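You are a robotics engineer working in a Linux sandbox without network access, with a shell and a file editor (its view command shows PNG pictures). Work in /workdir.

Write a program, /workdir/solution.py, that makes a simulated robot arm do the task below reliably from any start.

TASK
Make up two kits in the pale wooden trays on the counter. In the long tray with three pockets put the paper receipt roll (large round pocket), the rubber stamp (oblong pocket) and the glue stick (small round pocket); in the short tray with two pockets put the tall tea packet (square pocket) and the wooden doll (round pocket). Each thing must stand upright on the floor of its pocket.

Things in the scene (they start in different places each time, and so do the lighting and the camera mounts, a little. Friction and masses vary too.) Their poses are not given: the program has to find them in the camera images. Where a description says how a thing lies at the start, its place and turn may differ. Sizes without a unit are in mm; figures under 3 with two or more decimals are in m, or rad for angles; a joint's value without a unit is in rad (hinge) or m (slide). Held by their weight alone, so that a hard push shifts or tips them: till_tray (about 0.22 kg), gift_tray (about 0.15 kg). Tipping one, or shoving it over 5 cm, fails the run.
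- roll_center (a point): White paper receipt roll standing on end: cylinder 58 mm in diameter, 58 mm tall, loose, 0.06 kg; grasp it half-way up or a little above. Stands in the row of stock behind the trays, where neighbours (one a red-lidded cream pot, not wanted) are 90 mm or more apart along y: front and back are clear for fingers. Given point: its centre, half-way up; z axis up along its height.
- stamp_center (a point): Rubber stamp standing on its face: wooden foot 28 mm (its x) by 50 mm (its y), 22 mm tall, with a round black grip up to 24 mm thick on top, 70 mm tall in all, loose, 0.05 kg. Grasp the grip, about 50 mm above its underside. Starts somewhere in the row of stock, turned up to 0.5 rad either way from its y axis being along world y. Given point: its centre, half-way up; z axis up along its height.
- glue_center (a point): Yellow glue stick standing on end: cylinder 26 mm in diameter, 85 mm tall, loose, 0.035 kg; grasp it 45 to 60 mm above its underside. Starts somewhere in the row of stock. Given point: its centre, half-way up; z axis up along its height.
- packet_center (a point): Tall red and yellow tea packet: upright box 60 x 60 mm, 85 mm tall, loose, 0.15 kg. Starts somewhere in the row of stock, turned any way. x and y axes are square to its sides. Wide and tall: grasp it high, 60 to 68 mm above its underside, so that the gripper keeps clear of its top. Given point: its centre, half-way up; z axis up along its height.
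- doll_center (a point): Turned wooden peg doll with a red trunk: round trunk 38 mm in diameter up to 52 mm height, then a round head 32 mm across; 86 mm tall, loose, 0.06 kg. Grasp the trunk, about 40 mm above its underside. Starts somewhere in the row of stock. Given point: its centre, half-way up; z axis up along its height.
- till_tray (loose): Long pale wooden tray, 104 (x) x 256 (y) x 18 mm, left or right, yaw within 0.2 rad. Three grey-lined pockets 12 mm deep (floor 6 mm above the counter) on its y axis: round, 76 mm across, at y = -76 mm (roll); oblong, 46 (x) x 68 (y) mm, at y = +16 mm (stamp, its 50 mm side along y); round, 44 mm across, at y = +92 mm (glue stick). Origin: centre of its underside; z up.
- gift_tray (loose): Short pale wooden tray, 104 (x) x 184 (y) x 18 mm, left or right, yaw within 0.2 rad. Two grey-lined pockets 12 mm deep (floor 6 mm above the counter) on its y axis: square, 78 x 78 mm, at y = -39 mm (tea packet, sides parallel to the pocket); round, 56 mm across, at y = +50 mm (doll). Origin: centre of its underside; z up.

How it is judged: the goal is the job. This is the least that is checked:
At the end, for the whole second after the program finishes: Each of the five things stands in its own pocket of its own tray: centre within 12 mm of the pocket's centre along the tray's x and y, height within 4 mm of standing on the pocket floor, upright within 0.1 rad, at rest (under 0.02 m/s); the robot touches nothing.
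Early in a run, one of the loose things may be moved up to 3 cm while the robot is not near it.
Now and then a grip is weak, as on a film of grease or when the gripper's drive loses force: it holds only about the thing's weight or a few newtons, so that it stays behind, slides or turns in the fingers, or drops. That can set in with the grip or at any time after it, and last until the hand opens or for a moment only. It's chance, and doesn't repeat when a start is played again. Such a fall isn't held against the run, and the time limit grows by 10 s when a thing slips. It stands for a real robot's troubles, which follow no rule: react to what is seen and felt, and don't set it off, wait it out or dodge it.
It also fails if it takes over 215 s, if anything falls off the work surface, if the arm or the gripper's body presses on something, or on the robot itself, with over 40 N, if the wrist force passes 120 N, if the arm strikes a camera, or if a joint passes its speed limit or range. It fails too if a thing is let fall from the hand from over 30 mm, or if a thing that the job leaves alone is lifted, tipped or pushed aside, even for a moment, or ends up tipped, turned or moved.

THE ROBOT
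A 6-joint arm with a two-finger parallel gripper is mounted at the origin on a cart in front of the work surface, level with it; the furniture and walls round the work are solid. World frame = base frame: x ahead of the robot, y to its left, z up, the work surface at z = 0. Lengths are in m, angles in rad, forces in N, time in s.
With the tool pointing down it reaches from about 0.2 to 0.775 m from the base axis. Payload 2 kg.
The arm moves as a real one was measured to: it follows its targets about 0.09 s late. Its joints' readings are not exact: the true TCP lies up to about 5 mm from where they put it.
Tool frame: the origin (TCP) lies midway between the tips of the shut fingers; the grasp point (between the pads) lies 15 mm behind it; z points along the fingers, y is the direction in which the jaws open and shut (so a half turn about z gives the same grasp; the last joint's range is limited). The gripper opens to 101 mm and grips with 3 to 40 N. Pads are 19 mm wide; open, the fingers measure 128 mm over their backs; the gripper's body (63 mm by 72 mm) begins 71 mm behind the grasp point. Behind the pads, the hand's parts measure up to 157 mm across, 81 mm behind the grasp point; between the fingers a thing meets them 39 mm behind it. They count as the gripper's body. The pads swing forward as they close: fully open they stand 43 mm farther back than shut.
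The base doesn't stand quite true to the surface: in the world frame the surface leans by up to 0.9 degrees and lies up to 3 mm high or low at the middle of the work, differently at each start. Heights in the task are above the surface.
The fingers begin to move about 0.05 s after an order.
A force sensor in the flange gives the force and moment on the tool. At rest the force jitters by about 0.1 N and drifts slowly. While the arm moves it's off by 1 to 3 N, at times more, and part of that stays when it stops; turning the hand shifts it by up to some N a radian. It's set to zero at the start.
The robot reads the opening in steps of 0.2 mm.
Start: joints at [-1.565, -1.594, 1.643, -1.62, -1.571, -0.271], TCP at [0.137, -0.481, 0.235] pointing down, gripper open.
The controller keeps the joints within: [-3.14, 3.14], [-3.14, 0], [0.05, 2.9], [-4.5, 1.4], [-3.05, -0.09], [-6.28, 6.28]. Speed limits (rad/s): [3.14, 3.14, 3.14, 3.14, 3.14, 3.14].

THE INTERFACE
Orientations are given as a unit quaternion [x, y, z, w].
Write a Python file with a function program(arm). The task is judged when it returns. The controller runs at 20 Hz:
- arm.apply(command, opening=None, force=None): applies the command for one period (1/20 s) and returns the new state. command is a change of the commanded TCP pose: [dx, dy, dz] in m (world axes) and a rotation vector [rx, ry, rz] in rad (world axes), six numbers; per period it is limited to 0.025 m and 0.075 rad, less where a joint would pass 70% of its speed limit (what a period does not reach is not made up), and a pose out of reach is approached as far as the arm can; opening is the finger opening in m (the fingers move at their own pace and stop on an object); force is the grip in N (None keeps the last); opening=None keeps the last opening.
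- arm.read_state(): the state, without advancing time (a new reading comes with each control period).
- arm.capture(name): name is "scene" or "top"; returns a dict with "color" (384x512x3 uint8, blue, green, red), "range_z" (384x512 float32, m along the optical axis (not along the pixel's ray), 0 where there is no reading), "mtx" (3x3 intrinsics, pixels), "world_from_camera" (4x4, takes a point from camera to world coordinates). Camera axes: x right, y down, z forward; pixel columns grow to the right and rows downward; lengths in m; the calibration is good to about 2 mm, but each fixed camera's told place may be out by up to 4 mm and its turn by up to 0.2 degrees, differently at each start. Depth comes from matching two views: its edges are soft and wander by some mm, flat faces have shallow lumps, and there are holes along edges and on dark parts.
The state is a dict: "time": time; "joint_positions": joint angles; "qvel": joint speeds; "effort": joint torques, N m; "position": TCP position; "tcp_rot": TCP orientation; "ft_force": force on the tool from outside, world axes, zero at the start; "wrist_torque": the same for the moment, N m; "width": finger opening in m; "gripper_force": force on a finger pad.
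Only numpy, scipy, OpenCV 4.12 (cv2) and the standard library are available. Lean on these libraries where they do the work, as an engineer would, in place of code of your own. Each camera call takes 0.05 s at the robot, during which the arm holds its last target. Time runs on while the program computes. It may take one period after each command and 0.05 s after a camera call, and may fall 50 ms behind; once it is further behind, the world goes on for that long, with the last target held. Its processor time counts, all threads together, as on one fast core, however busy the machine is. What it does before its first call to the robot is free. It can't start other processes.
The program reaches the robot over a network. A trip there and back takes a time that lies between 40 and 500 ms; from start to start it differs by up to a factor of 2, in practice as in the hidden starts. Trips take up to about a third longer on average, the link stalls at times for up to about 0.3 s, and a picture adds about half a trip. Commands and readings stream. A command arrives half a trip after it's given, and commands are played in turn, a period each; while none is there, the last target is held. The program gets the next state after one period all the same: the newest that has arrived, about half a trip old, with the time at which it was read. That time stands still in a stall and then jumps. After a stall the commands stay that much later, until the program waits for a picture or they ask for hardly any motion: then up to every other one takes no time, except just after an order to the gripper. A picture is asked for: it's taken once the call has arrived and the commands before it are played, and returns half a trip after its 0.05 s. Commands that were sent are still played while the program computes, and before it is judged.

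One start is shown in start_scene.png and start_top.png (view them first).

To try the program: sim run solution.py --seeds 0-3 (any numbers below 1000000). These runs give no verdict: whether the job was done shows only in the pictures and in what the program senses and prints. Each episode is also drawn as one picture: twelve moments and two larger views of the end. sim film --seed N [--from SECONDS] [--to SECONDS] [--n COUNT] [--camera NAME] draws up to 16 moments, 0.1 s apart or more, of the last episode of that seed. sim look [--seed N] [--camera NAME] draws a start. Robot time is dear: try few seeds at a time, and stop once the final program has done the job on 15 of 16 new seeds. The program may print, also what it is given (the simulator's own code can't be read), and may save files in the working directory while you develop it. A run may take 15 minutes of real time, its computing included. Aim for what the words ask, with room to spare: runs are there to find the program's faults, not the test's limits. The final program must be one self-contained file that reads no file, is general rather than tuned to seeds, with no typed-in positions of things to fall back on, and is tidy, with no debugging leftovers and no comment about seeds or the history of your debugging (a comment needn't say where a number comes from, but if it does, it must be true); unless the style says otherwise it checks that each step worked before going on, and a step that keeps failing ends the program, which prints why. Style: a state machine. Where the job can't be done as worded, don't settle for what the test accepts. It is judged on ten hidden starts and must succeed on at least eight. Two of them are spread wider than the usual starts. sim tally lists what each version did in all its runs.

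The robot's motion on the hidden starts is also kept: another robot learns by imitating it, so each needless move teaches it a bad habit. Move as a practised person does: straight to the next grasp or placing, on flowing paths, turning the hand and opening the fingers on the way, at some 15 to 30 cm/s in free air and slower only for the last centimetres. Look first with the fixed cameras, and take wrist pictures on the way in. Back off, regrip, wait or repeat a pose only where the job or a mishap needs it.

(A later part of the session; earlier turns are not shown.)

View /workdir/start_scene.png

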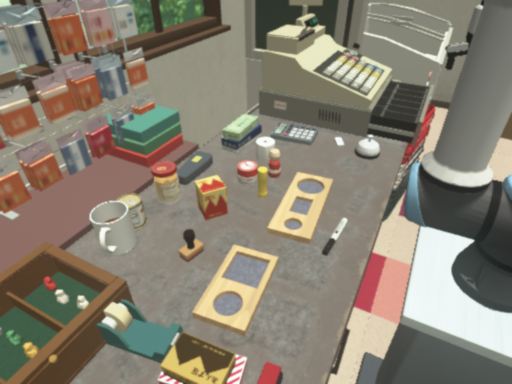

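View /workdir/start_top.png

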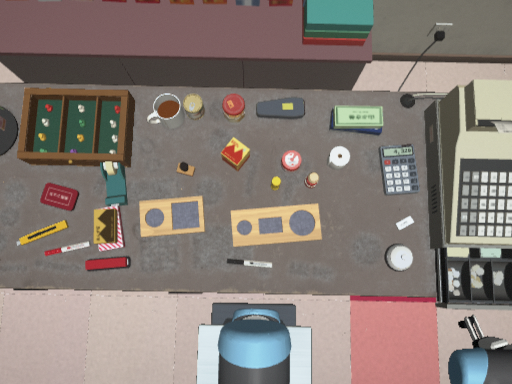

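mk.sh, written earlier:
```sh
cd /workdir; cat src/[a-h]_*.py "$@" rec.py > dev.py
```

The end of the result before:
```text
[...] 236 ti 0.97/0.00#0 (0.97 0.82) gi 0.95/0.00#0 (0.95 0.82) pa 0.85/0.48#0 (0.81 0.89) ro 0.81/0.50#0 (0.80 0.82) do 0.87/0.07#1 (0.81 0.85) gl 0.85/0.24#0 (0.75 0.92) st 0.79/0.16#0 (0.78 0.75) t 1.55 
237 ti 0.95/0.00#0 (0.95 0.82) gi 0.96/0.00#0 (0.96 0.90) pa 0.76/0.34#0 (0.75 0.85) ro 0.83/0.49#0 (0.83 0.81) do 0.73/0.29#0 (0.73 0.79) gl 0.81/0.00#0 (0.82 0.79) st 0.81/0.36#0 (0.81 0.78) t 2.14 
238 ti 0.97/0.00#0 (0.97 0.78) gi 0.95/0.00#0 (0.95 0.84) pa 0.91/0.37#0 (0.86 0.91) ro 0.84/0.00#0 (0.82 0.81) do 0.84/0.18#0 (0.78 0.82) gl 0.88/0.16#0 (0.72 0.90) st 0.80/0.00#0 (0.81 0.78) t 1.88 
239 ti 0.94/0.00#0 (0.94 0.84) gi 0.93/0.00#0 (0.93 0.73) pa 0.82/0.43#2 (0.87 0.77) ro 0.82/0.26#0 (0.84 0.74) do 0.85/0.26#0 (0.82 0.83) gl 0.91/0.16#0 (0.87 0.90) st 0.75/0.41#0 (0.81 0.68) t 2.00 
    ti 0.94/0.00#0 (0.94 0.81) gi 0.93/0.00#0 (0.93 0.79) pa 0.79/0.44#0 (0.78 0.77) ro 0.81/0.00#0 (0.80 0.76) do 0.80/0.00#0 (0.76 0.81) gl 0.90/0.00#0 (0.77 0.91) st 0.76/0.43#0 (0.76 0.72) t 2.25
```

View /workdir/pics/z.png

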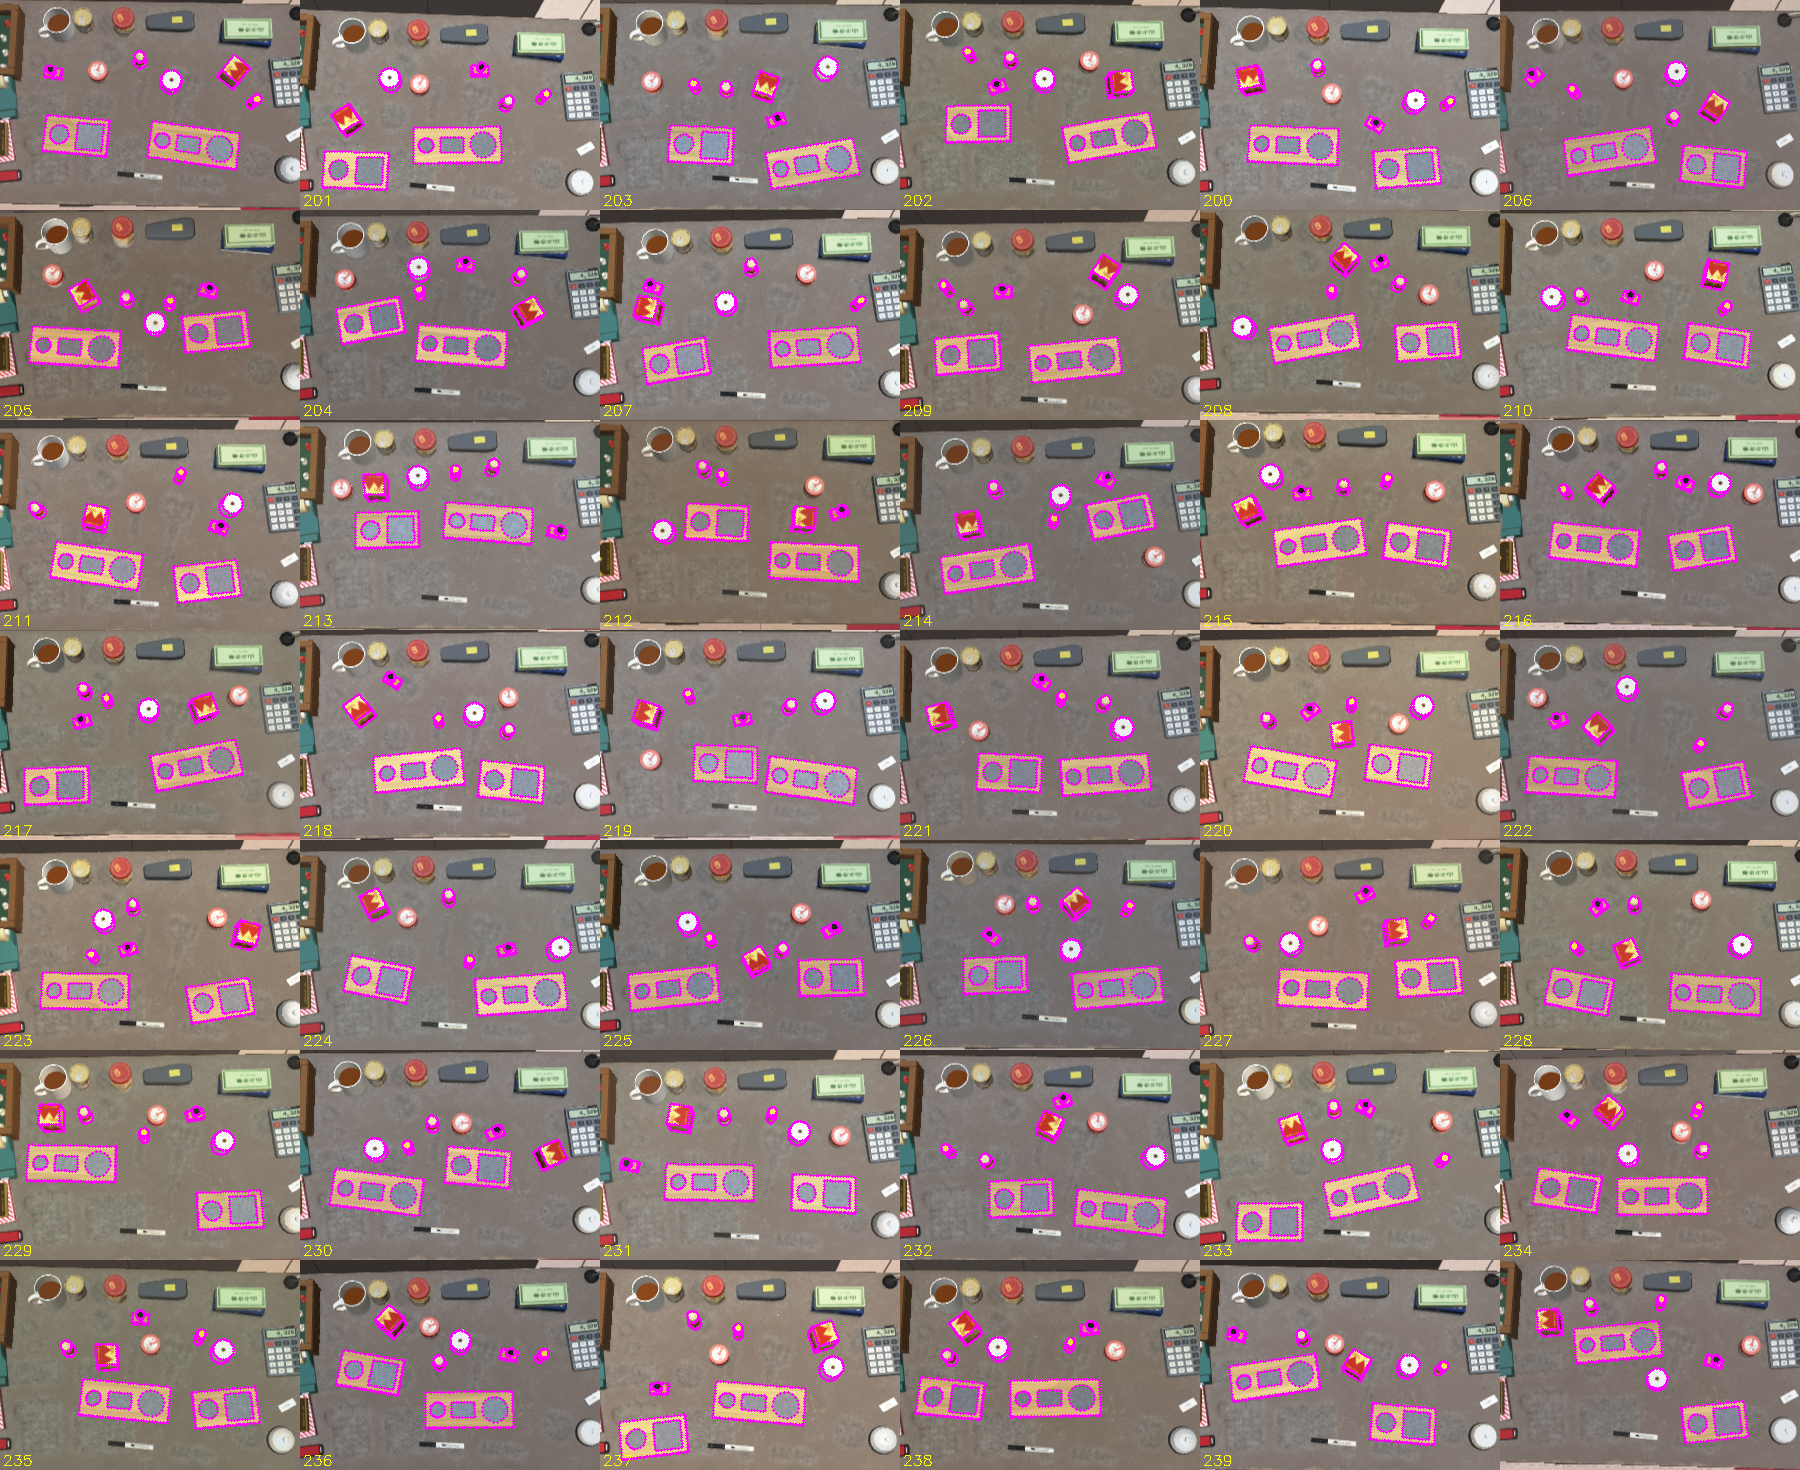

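```bash
cd /workdir && cat > /tmp/e6.py <<'E'
from ed import *
sub('g_job.py',("    choose -> reach","    survey -> choose -> reach"),
("""        self.world = World(self.robot)
        self.tries = Counter()
        self.name = self.plan = None
""","""        self.tries = Counter()
        self.world = self.name = self.plan = None
"""),
("        state = self.choose\n","        state = self.survey\n"),
("""    def choose(self):
""",'''    def survey(self):
        self.attempt("find all the trays and things", 3)
        try:
            self.world = World(self.robot)
        except Stuck as reason:
            print(reason)
            return self.survey
        return self.choose

    def choose(self):
'''))
E
PYTHONPATH=. python /tmp/e6.py; sh mk.sh; sim run dev.py --seeds 113,207,212,224 | grep -v -e '== ' -e 'lowered \[\]' | cut -c1-200; python ends.py 113 207 212 224
```

View /workdir/pics/z.png

```text
seed 113: ran (47.33 s, 1.42 s of it while the program computed)
  peaks (forces smoothed over 0.04 s; joint_speed as a share of its limit): {'wrist_N': 5.76, 'joint_speed': 0.27}
  printed:
    plan roll [-0. -0. -0.] [ 0. -0. -0.] 0.058 0.092 True
    track gift tray q0.79 s163 at [ 387. -189.    0.] ax [-0.  0.  1.] yaw 0.13 d [15.6 18.4  0. ] r [-0. -0. -0.] [1.]
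    in hand roll q0.87 s45 at [608.   7.  43.] ax [-0.  0.  1.] yaw -0.12 d [-0.5  0.5 -0.7] r [-0.  0. -0.] 1
    track glue q0.65 s17 at [718. -42.   0.] ax [-0.  0.  1.] yaw -0.02 d [ 1.2 -0.6  0. ] r [-0.    0.    0.01] [0.656]
    track stamp q0.50 s25 at [ 550. -206.   -0.] ax [-0.  0.  1.] yaw -0.31 d [ 1.  -0.8 -0. ] r [-0.   -0.   -0.04] [0.836]
    plan packet [-0.    -0.     0.114] [-0.    -0.     0.131] 0.06 0.094 True
    in hand packet q0.76 s75 at [ 391. -227.   42.] ax [-0.  0.  1.] yaw 0.16 d [-1.2  0.5 -1.6] r [-0.   -0.    0.03] 1
      slid q0.74 s76 at [ 391. -228.   41.] ax [-0.  0.  1.] yaw 0.16 d [-1.2 -0.2 -2.2] r [-0.   -0.    0.03] swung q0.81 s67 at [ 395. -251.   39.] ax [-0.06  0.35  0.93] yaw 0.16 d [  2.7 -23.9  -4
    the packet may have shifted in the fingers: feeling for the floor
    plan glue [-0. -0. -0.] [-0. -0. -0.] 0.026 0.06 True
    in hand glue q0.88 s45 at [588. 174.  53.] ax [-0.  0.  1.] yaw -0.02 d [ 0.4  0.6 -0.7] r [-0.  0.  0.] 1
    plan doll [ 0.     0.    -0.262] [-0. -0. -0.] 0.034 0.068 True
    gripped 0.035 1.166 [ 0.573 -0.913  0.874]
    weak grip on the doll: gripping again
    in hand doll q0.80 s45 at [ 380. -138.   55.] ax [-0.  0.  1.] yaw 0.21 d [-0.8  0.2  0.1] r [-0.  0. -0.] 1
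    track packet q0.49 s29 at [ 390. -227.    6.] ax [-0.  0.  1.] yaw 0.15 d [-1.8  0.  -0. ] r [ 0.   -0.    0.02] [0.462]
    plan stamp [-0. -0. -0.] [-0.    -0.     0.397] 0.024 0.058 True
    in hand stamp q0.71 s63 at [598.  99.  39.] ax [-0.  0.  1.] yaw 0.13 d [ 0.9  1.2 -0.9] r [-0.   -0.    0.01] 1
      slid q0.71 s63 at [598.  98.  38.] ax [-0.  0.  1.] yaw 0.13 d [ 1.3  0.6 -1.6] r [-0.   -0.    0.01] swung q0.71 s62 at [599.  97.  38.] ax [-0.01  0.02  1.  ] yaw 0.13 d [ 1.7 -0.4 -1.9] r [-0
    track doll q0.86 s19 at [ 379. -141.    6.] ax [-0.  0.  1.] yaw 0.21 d [-1.3 -2.6 -0. ] r [ 0.  0. -0.] [1.]
    track glue q0.47 s12 at [587. 175.   6.] ax [-0.  0.  1.] yaw -0.02 d [-0.6  2.  -0. ] r [0. 0. 0.] [0.625]
    end packet [-0.107 -0.275] 0.75 roll [ 0.696 -0.798] 0.76 doll [-0.326 -1.275] 0.77 glue [-0.447  0.13 ] 0.85 stamp [0.281 1.648] 0.77
    both kits are made up
    LOG data/r33123613.pkl
seed 207: ran (49.84 s, 1.24 s of it while the program computed)
  peaks (forces smoothed over 0.04 s; joint_speed as a share of its limit): {'wrist_N': 5.07, 'joint_speed': 0.35}
  printed:
    plan roll [-0. -0.  0.] [-0. -0.  0.] 0.058 0.092 True
    track till tray q0.70 s123 at [ 467. -185.    0.] ax [-0.  0.  1.] yaw 0.04 d [12.6  6.7  0. ] r [-0. -0. -0.] [1.]
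    in hand roll q0.85 s48 at [ 469. -261.   44.] ax [-0.  0.  1.] yaw -0.08 d [-2.9  0.  -0.2] r [-0.  0. -0.] 1
    track glue q0.56 s19 at [ 575. -319.    0.] ax [0. 0. 1.] yaw -0.12 d [ 0.5  0.1 -0. ] r [ 0. -0. -0.] [0.806]
    plan glue [-0.  0.  0.] [-0. -0. -0.] 0.026 0.06 True
    in hand glue q0.89 s51 at [465. -93.  54.] ax [-0.  0.  1.] yaw -0.12 d [1.9 0.1 0.2] r [-0.  0. -0.] 1
    plan doll [0. 0. 0.] [-0. -0. -0.] 0.034 0.068 True
    in hand doll q0.84 s35 at [414. 261.  54.] ax [-0.  0.  1.] yaw -0.07 d [ 1.9  2.4 -1.2] r [-0.  0.  0.] 1
    plan packet [ 0.    -0.     1.349] [-0.   -0.    0.16] 0.06 0.094 True
    in hand packet q0.83 s76 at [429. 171.  44.] ax [-0.  0.  1.] yaw -1.39 d [2.  1.1 0.2] r [-0.   -0.    0.02] 1
    plan stamp [-0. -0. -0.] [-0.    -0.     0.384] 0.024 0.058 True
    in grip stamp q0.58 s59 at [642. 281.  -0.] ax [0. 0. 1.] yaw -0.32 d [ 1.2 -0.1 -0. ] r [-0.    0.    0.02]
    in hand stamp q0.71 s62 at [ 464. -169.   38.] ax [-0.  0.  1.] yaw 0.07 d [-2.9 -0.3 -1.5] r [-0.   -0.    0.02] 1
      slid q0.69 s62 at [ 464. -170.   37.] ax [-0.  0.  1.] yaw 0.06 d [-2.8 -1.2 -2.4] r [-0.    0.    0.01] swung q0.69 s62 at [ 464. -171.   37.] ax [ 0. -0.  1.] yaw 0.06 d [-2.9 -1.4 -2.7] r [0.
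    the stamp may have shifted in the fingers: feeling for the floor
    end packet [-0.759  1.196] 0.87 roll [-0.369 -1.631] 0.8 doll [-0.844  1.185] 0.83 glue [-0.508 -0.17 ] 0.88 stamp [ 1.012 -0.672] 0.69
    both kits are made up
    LOG data/r33116797.pkl
seed 212: ran (47.28 s, 1.35 s of it while the program computed)
  peaks (forces smoothed over 0.04 s; joint_speed as a share of its limit): {'wrist_N': 4.56, 'joint_speed': 0.31}
  printed:
    plan roll [-0. -0.  0.] [-0. -0.  0.] 0.058 0.092 True
    track gift tray q0.82 s83 at [524. 121.  -0.] ax [-0. -0.  1.] yaw -0.05 d [-7.2 17.2 -0. ] r [ 0. -0.  0.] [0.504]
    in hand roll q0.83 s49 at [ 410. -255.   43.] ax [-0.  0.  1.] yaw -0.04 d [-2.8  0.2 -0.8] r [-0.  0.  0.] 1
    plan stamp [-0. -0.  0.] [-0.    -0.    -0.415] 0.024 0.058 True
    gripped 0.023 4.052 [ 0.295  0.088 -0.003]
    in grip stamp q0.04 s0 at [ 566. -254.   -0.] ax [0. 0. 1.] yaw 0.37 d [ 4.6  3.7 -0. ] r [-0.  0.  0.]
    weak grip on the stamp: gripping again
    gripped 0.023 13.66 [ 0.489 -0.167  0.808]
    in grip stamp q0.31 s2 at [ 577. -263.   -0.] ax [0. 0. 1.] yaw 0.38 d [15.1 -5.1  0. ] r [-0.    0.    0.01]
    in hand stamp q0.64 s61 at [ 415. -163.   40.] ax [-0.  0.  1.] yaw -0.08 d [-1.5  0.4 -0. ] r [ 0.    0.   -0.04] 1
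      slid q0.64 s61 at [ 415. -163.   40.] ax [-0.  0.  1.] yaw -0.08 d [-1.5  0.6  0.2] r [ 0.    0.   -0.04] swung q0.63 s55 at [ 415. -168.   38.] ax [0.03 0.07 1.  ] yaw -0.07 d [-0.9 -4.4 -1.1] 
    plan packet [-0.   -0.   -0.08] [-0.    -0.    -0.047] 0.06 0.094 True
    in hand packet q0.79 s79 at [524.  83.  43.] ax [-0.  0.  1.] yaw -0.06 d [ 1.7  0.3 -1.1] r [-0.   -0.   -0.01] 1
    track glue q0.68 s24 at [660.  89.  -0.] ax [-0.  0.  1.] yaw -0.02 d [ 0.7  1.  -0. ] r [0.   0.   0.02] [0.8]
    plan doll [-0.  0. -0.] [-0. -0. -0.] 0.034 0.068 True
    in hand doll q0.75 s37 at [528. 172.  54.] ax [-0.  0.  1.] yaw 0.01 d [ 1.4  1.  -0.4] r [-0.  0.  0.] 1
    plan glue [-0. -0. -0.] [-0. -0. -0.] 0.026 0.06 True
    in hand glue q0.88 s48 at [419. -87.  53.] ax [-0.  0.  1.] yaw -0.04 d [ 0.3  0.2 -0.3] r [-0.  0.  0.] 1
    end packet [-0.602  0.226] 0.82 roll [-0.156 -2.918] 0.87 doll [-0.585 -0.529] 0.8 glue [-0.463 -0.946] 0.87 stamp [-0.275 -0.814] 0.72
    both kits are made up
    LOG data/r33103773.pkl
seed 224: ran (39.05 s, 1.13 s of it while the program computed)
  peaks (forces smoothed over 0.04 s; joint_speed as a share of its limit): {'wrist_N': 4.41, 'joint_speed': 0.32}
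  printed:
    plan roll [-0.  0.  0.] [-0. -0.  0.] 0.058 0.092 True
    track stamp q0.82 s77 at [ 526. -180.   -0.] ax [-0.  0.  1.] yaw 0.23 d [-13.6 -17.1  -0. ] r [ 0.   -0.    0.04] [0.542]
    in hand roll q0.82 s48 at [ 416. -275.   43.] ax [-0.  0.  1.] yaw 0.09 d [-0.3  0.2 -0.3] r [-0. -0. -0.] 1
    plan stamp [-0. -0. -0.] [-0.    -0.    -0.157] 0.024 0.058 True
    in hand stamp q0.79 s70 at [ 409. -184.   40.] ax [-0.  0.  1.] yaw 0.06 d [-0.8 -0.2  0.3] r [-0.    0.   -0.01] 1
    plan glue [-0. -0.  0.] [-0. -0. -0.] 0.026 0.06 True
    in hand glue q0.89 s49 at [ 404. -108.   54.] ax [-0.  0.  1.] yaw -0.05 d [-0.6 -0.4  0.3] r [-0.  0.  0.] 1
    track stamp q0.75 s12 at [ 409. -183.    6.] ax [-0.  0.  1.] yaw 0.12 d [-0.7  0.8 -0. ] r [ 0.   -0.    0.05] [0.509]
    plan doll [ 0. -0. -0.] [-0. -0. -0.] 0.034 0.068 True
    in hand doll q0.81 s37 at [467. 261.  54.] ax [-0.  0.  1.] yaw -0.20 d [ 0.9  1.4 -0.7] r [-0.  0. -0.] 1
    plan packet [ 0.    -0.    -1.101] [-0.    -0.    -0.197] 0.06 0.094 True
    in hand packet q0.82 s76 at [449. 172.  44.] ax [-0.  0.  1.] yaw 1.43 d [-0.2  0.1  0.1] r [-0.    0.    0.05] 1
    track glue q0.53 s44 at [ 405. -108.    6.] ax [-0.  0.  1.] yaw -0.04 d [ 0.1 -0.2 -0. ] r [-0. -0.  0.] [1.]
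    end packet [0.156 0.245] 0.79 roll [ 0.121 -0.335] 0.84 doll [-1.307  0.672] 0.87 glue [-0.1   -0.263] 0.83 stamp [0.233 0.347] 0.82
    both kits are made up
    LOG data/r33055907.pkl
seed 113 drawn, picture: /workdir/pics/film_99_113.png
seed 207 drawn, picture: /workdir/pics/film_99_207.png
seed 212 drawn, picture: /workdir/pics/film_99_212.png
seed 224 drawn, picture: /workdir/pics/film_99_224.png
4 run
```

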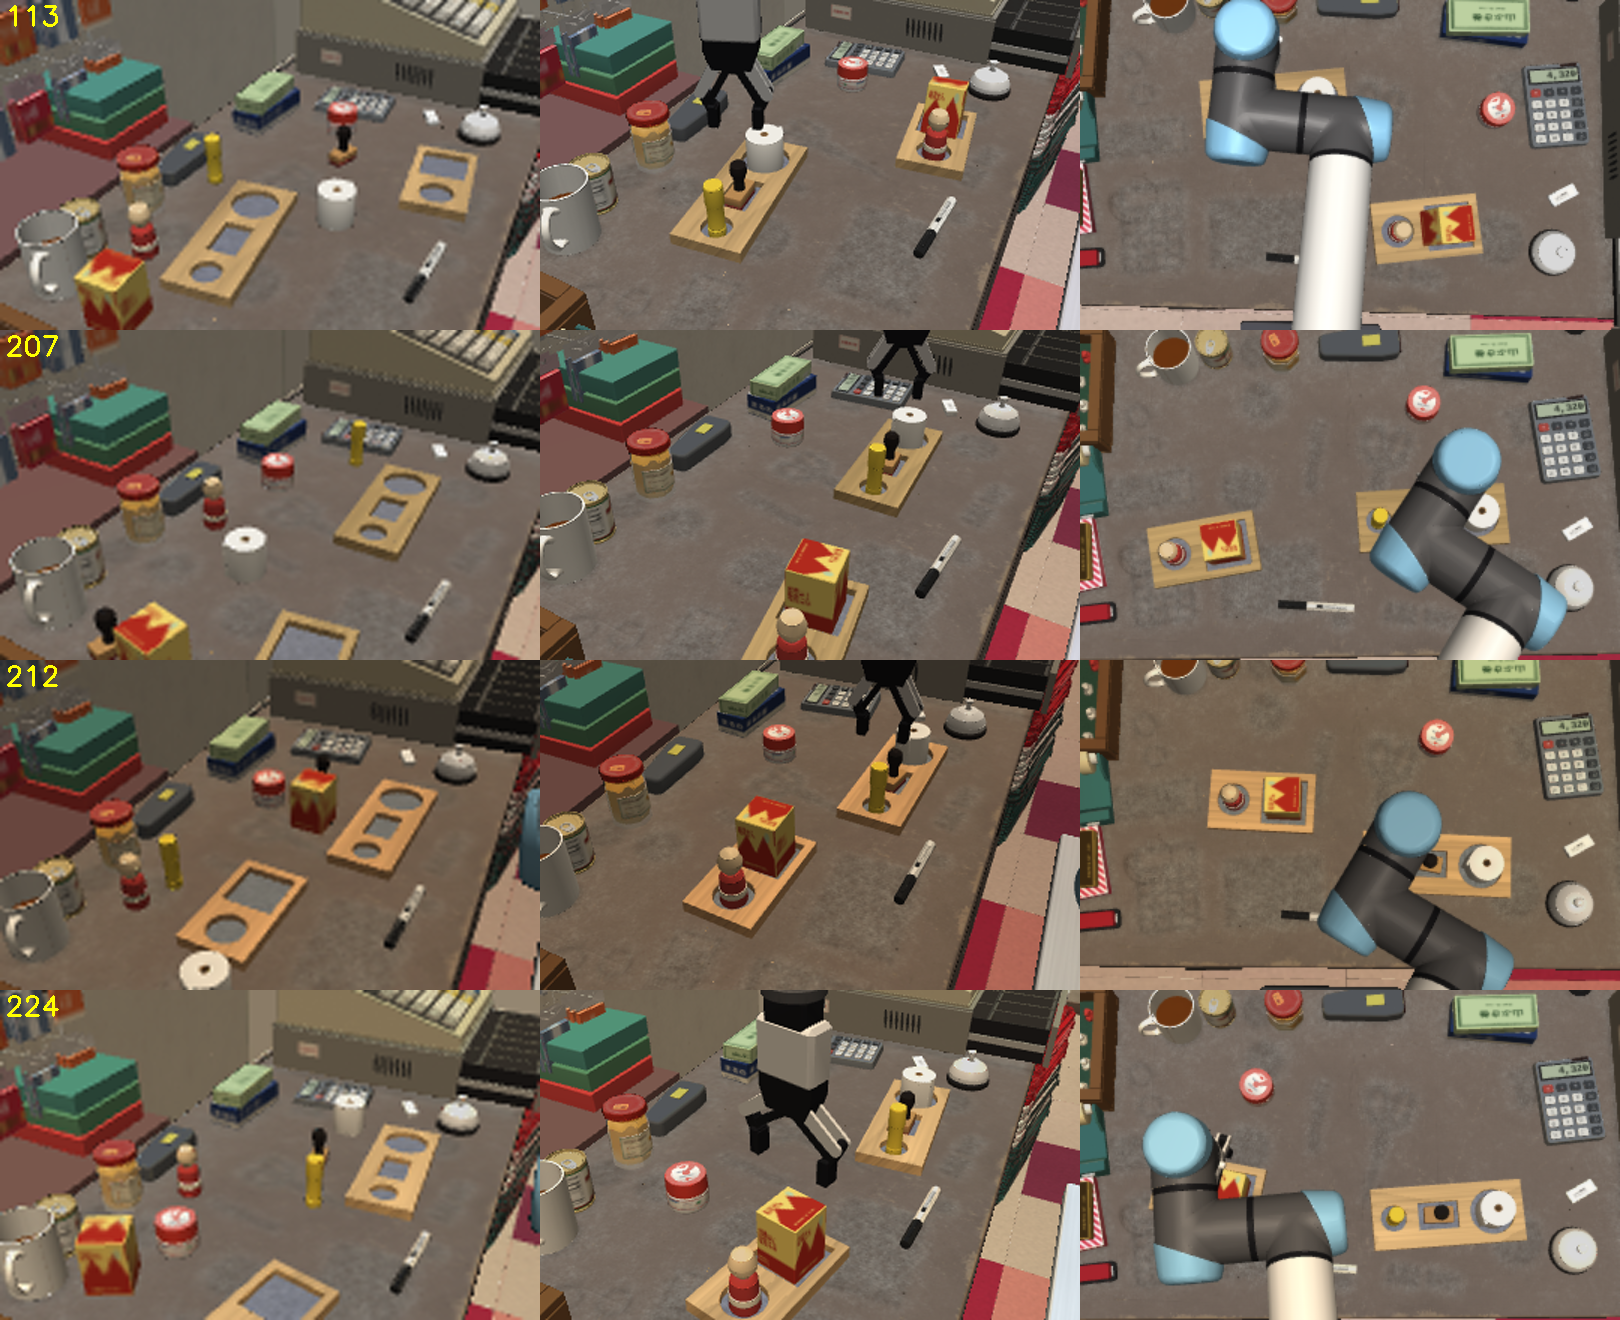

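```bash
cd /workdir && python - <<'E'
from dv import *
for f in ('data/r33123613.pkl','data/r33116797.pkl'):
    a=Replay(f); last=None; out=[]
    for e in a.log:
        s=e[1]; k=(round(s['width']*1000,1),round(s['gripper_force']))
        if s['gripper_force']>0.5 and (last is None or abs(k[0]-last[0])>.3 or abs(k[1]-last[1])>1): out.append((round(s['time'],2),*k,round(float(norm(attitude_of(pose_of((0,0,0),Rotation.from_quat(s['tcp_rot']).as_rotvec()))[:2])),2))); last=k
        if s['gripper_force']<=.5: last=None
    print(out)
E
sim film --seed 113 --from 14 --to 22 --n 16 --camera scene
```

```text
[(6.4, 57.1, 20, 0.01), (12.87, 60.9, 22, 0.01), (13.97, 60.2, 22, 0.01), (14.03, 60.5, 13, 0.01), (14.12, 60.2, 27, 0.01), (17.86, 60.5, 11, 0.31), (22.95, 25.2, 18, 0.01), (29.72, 34.5, 1, 0.01), (30.92, 32.8, 19, 0.01), (38.96, 22.8, 17, 0.01)]
[(7.14, 56.6, 20, 0.01), (14.75, 25.2, 18, 0.01), (22.4, 31.9, 19, 0.01), (31.12, 59.5, 24, 0.01), (38.94, 22.8, 17, 0.01), (40.46, 22.8, 13, 0.01), (40.51, 23.6, 5, 0.01), (40.58, 22.4, 21, 0.01), (44.02, 23.3, 8, 0.01)]
picture: /workdir/pics/part_3_113.png
```

View /workdir/pics/part_3_113.png

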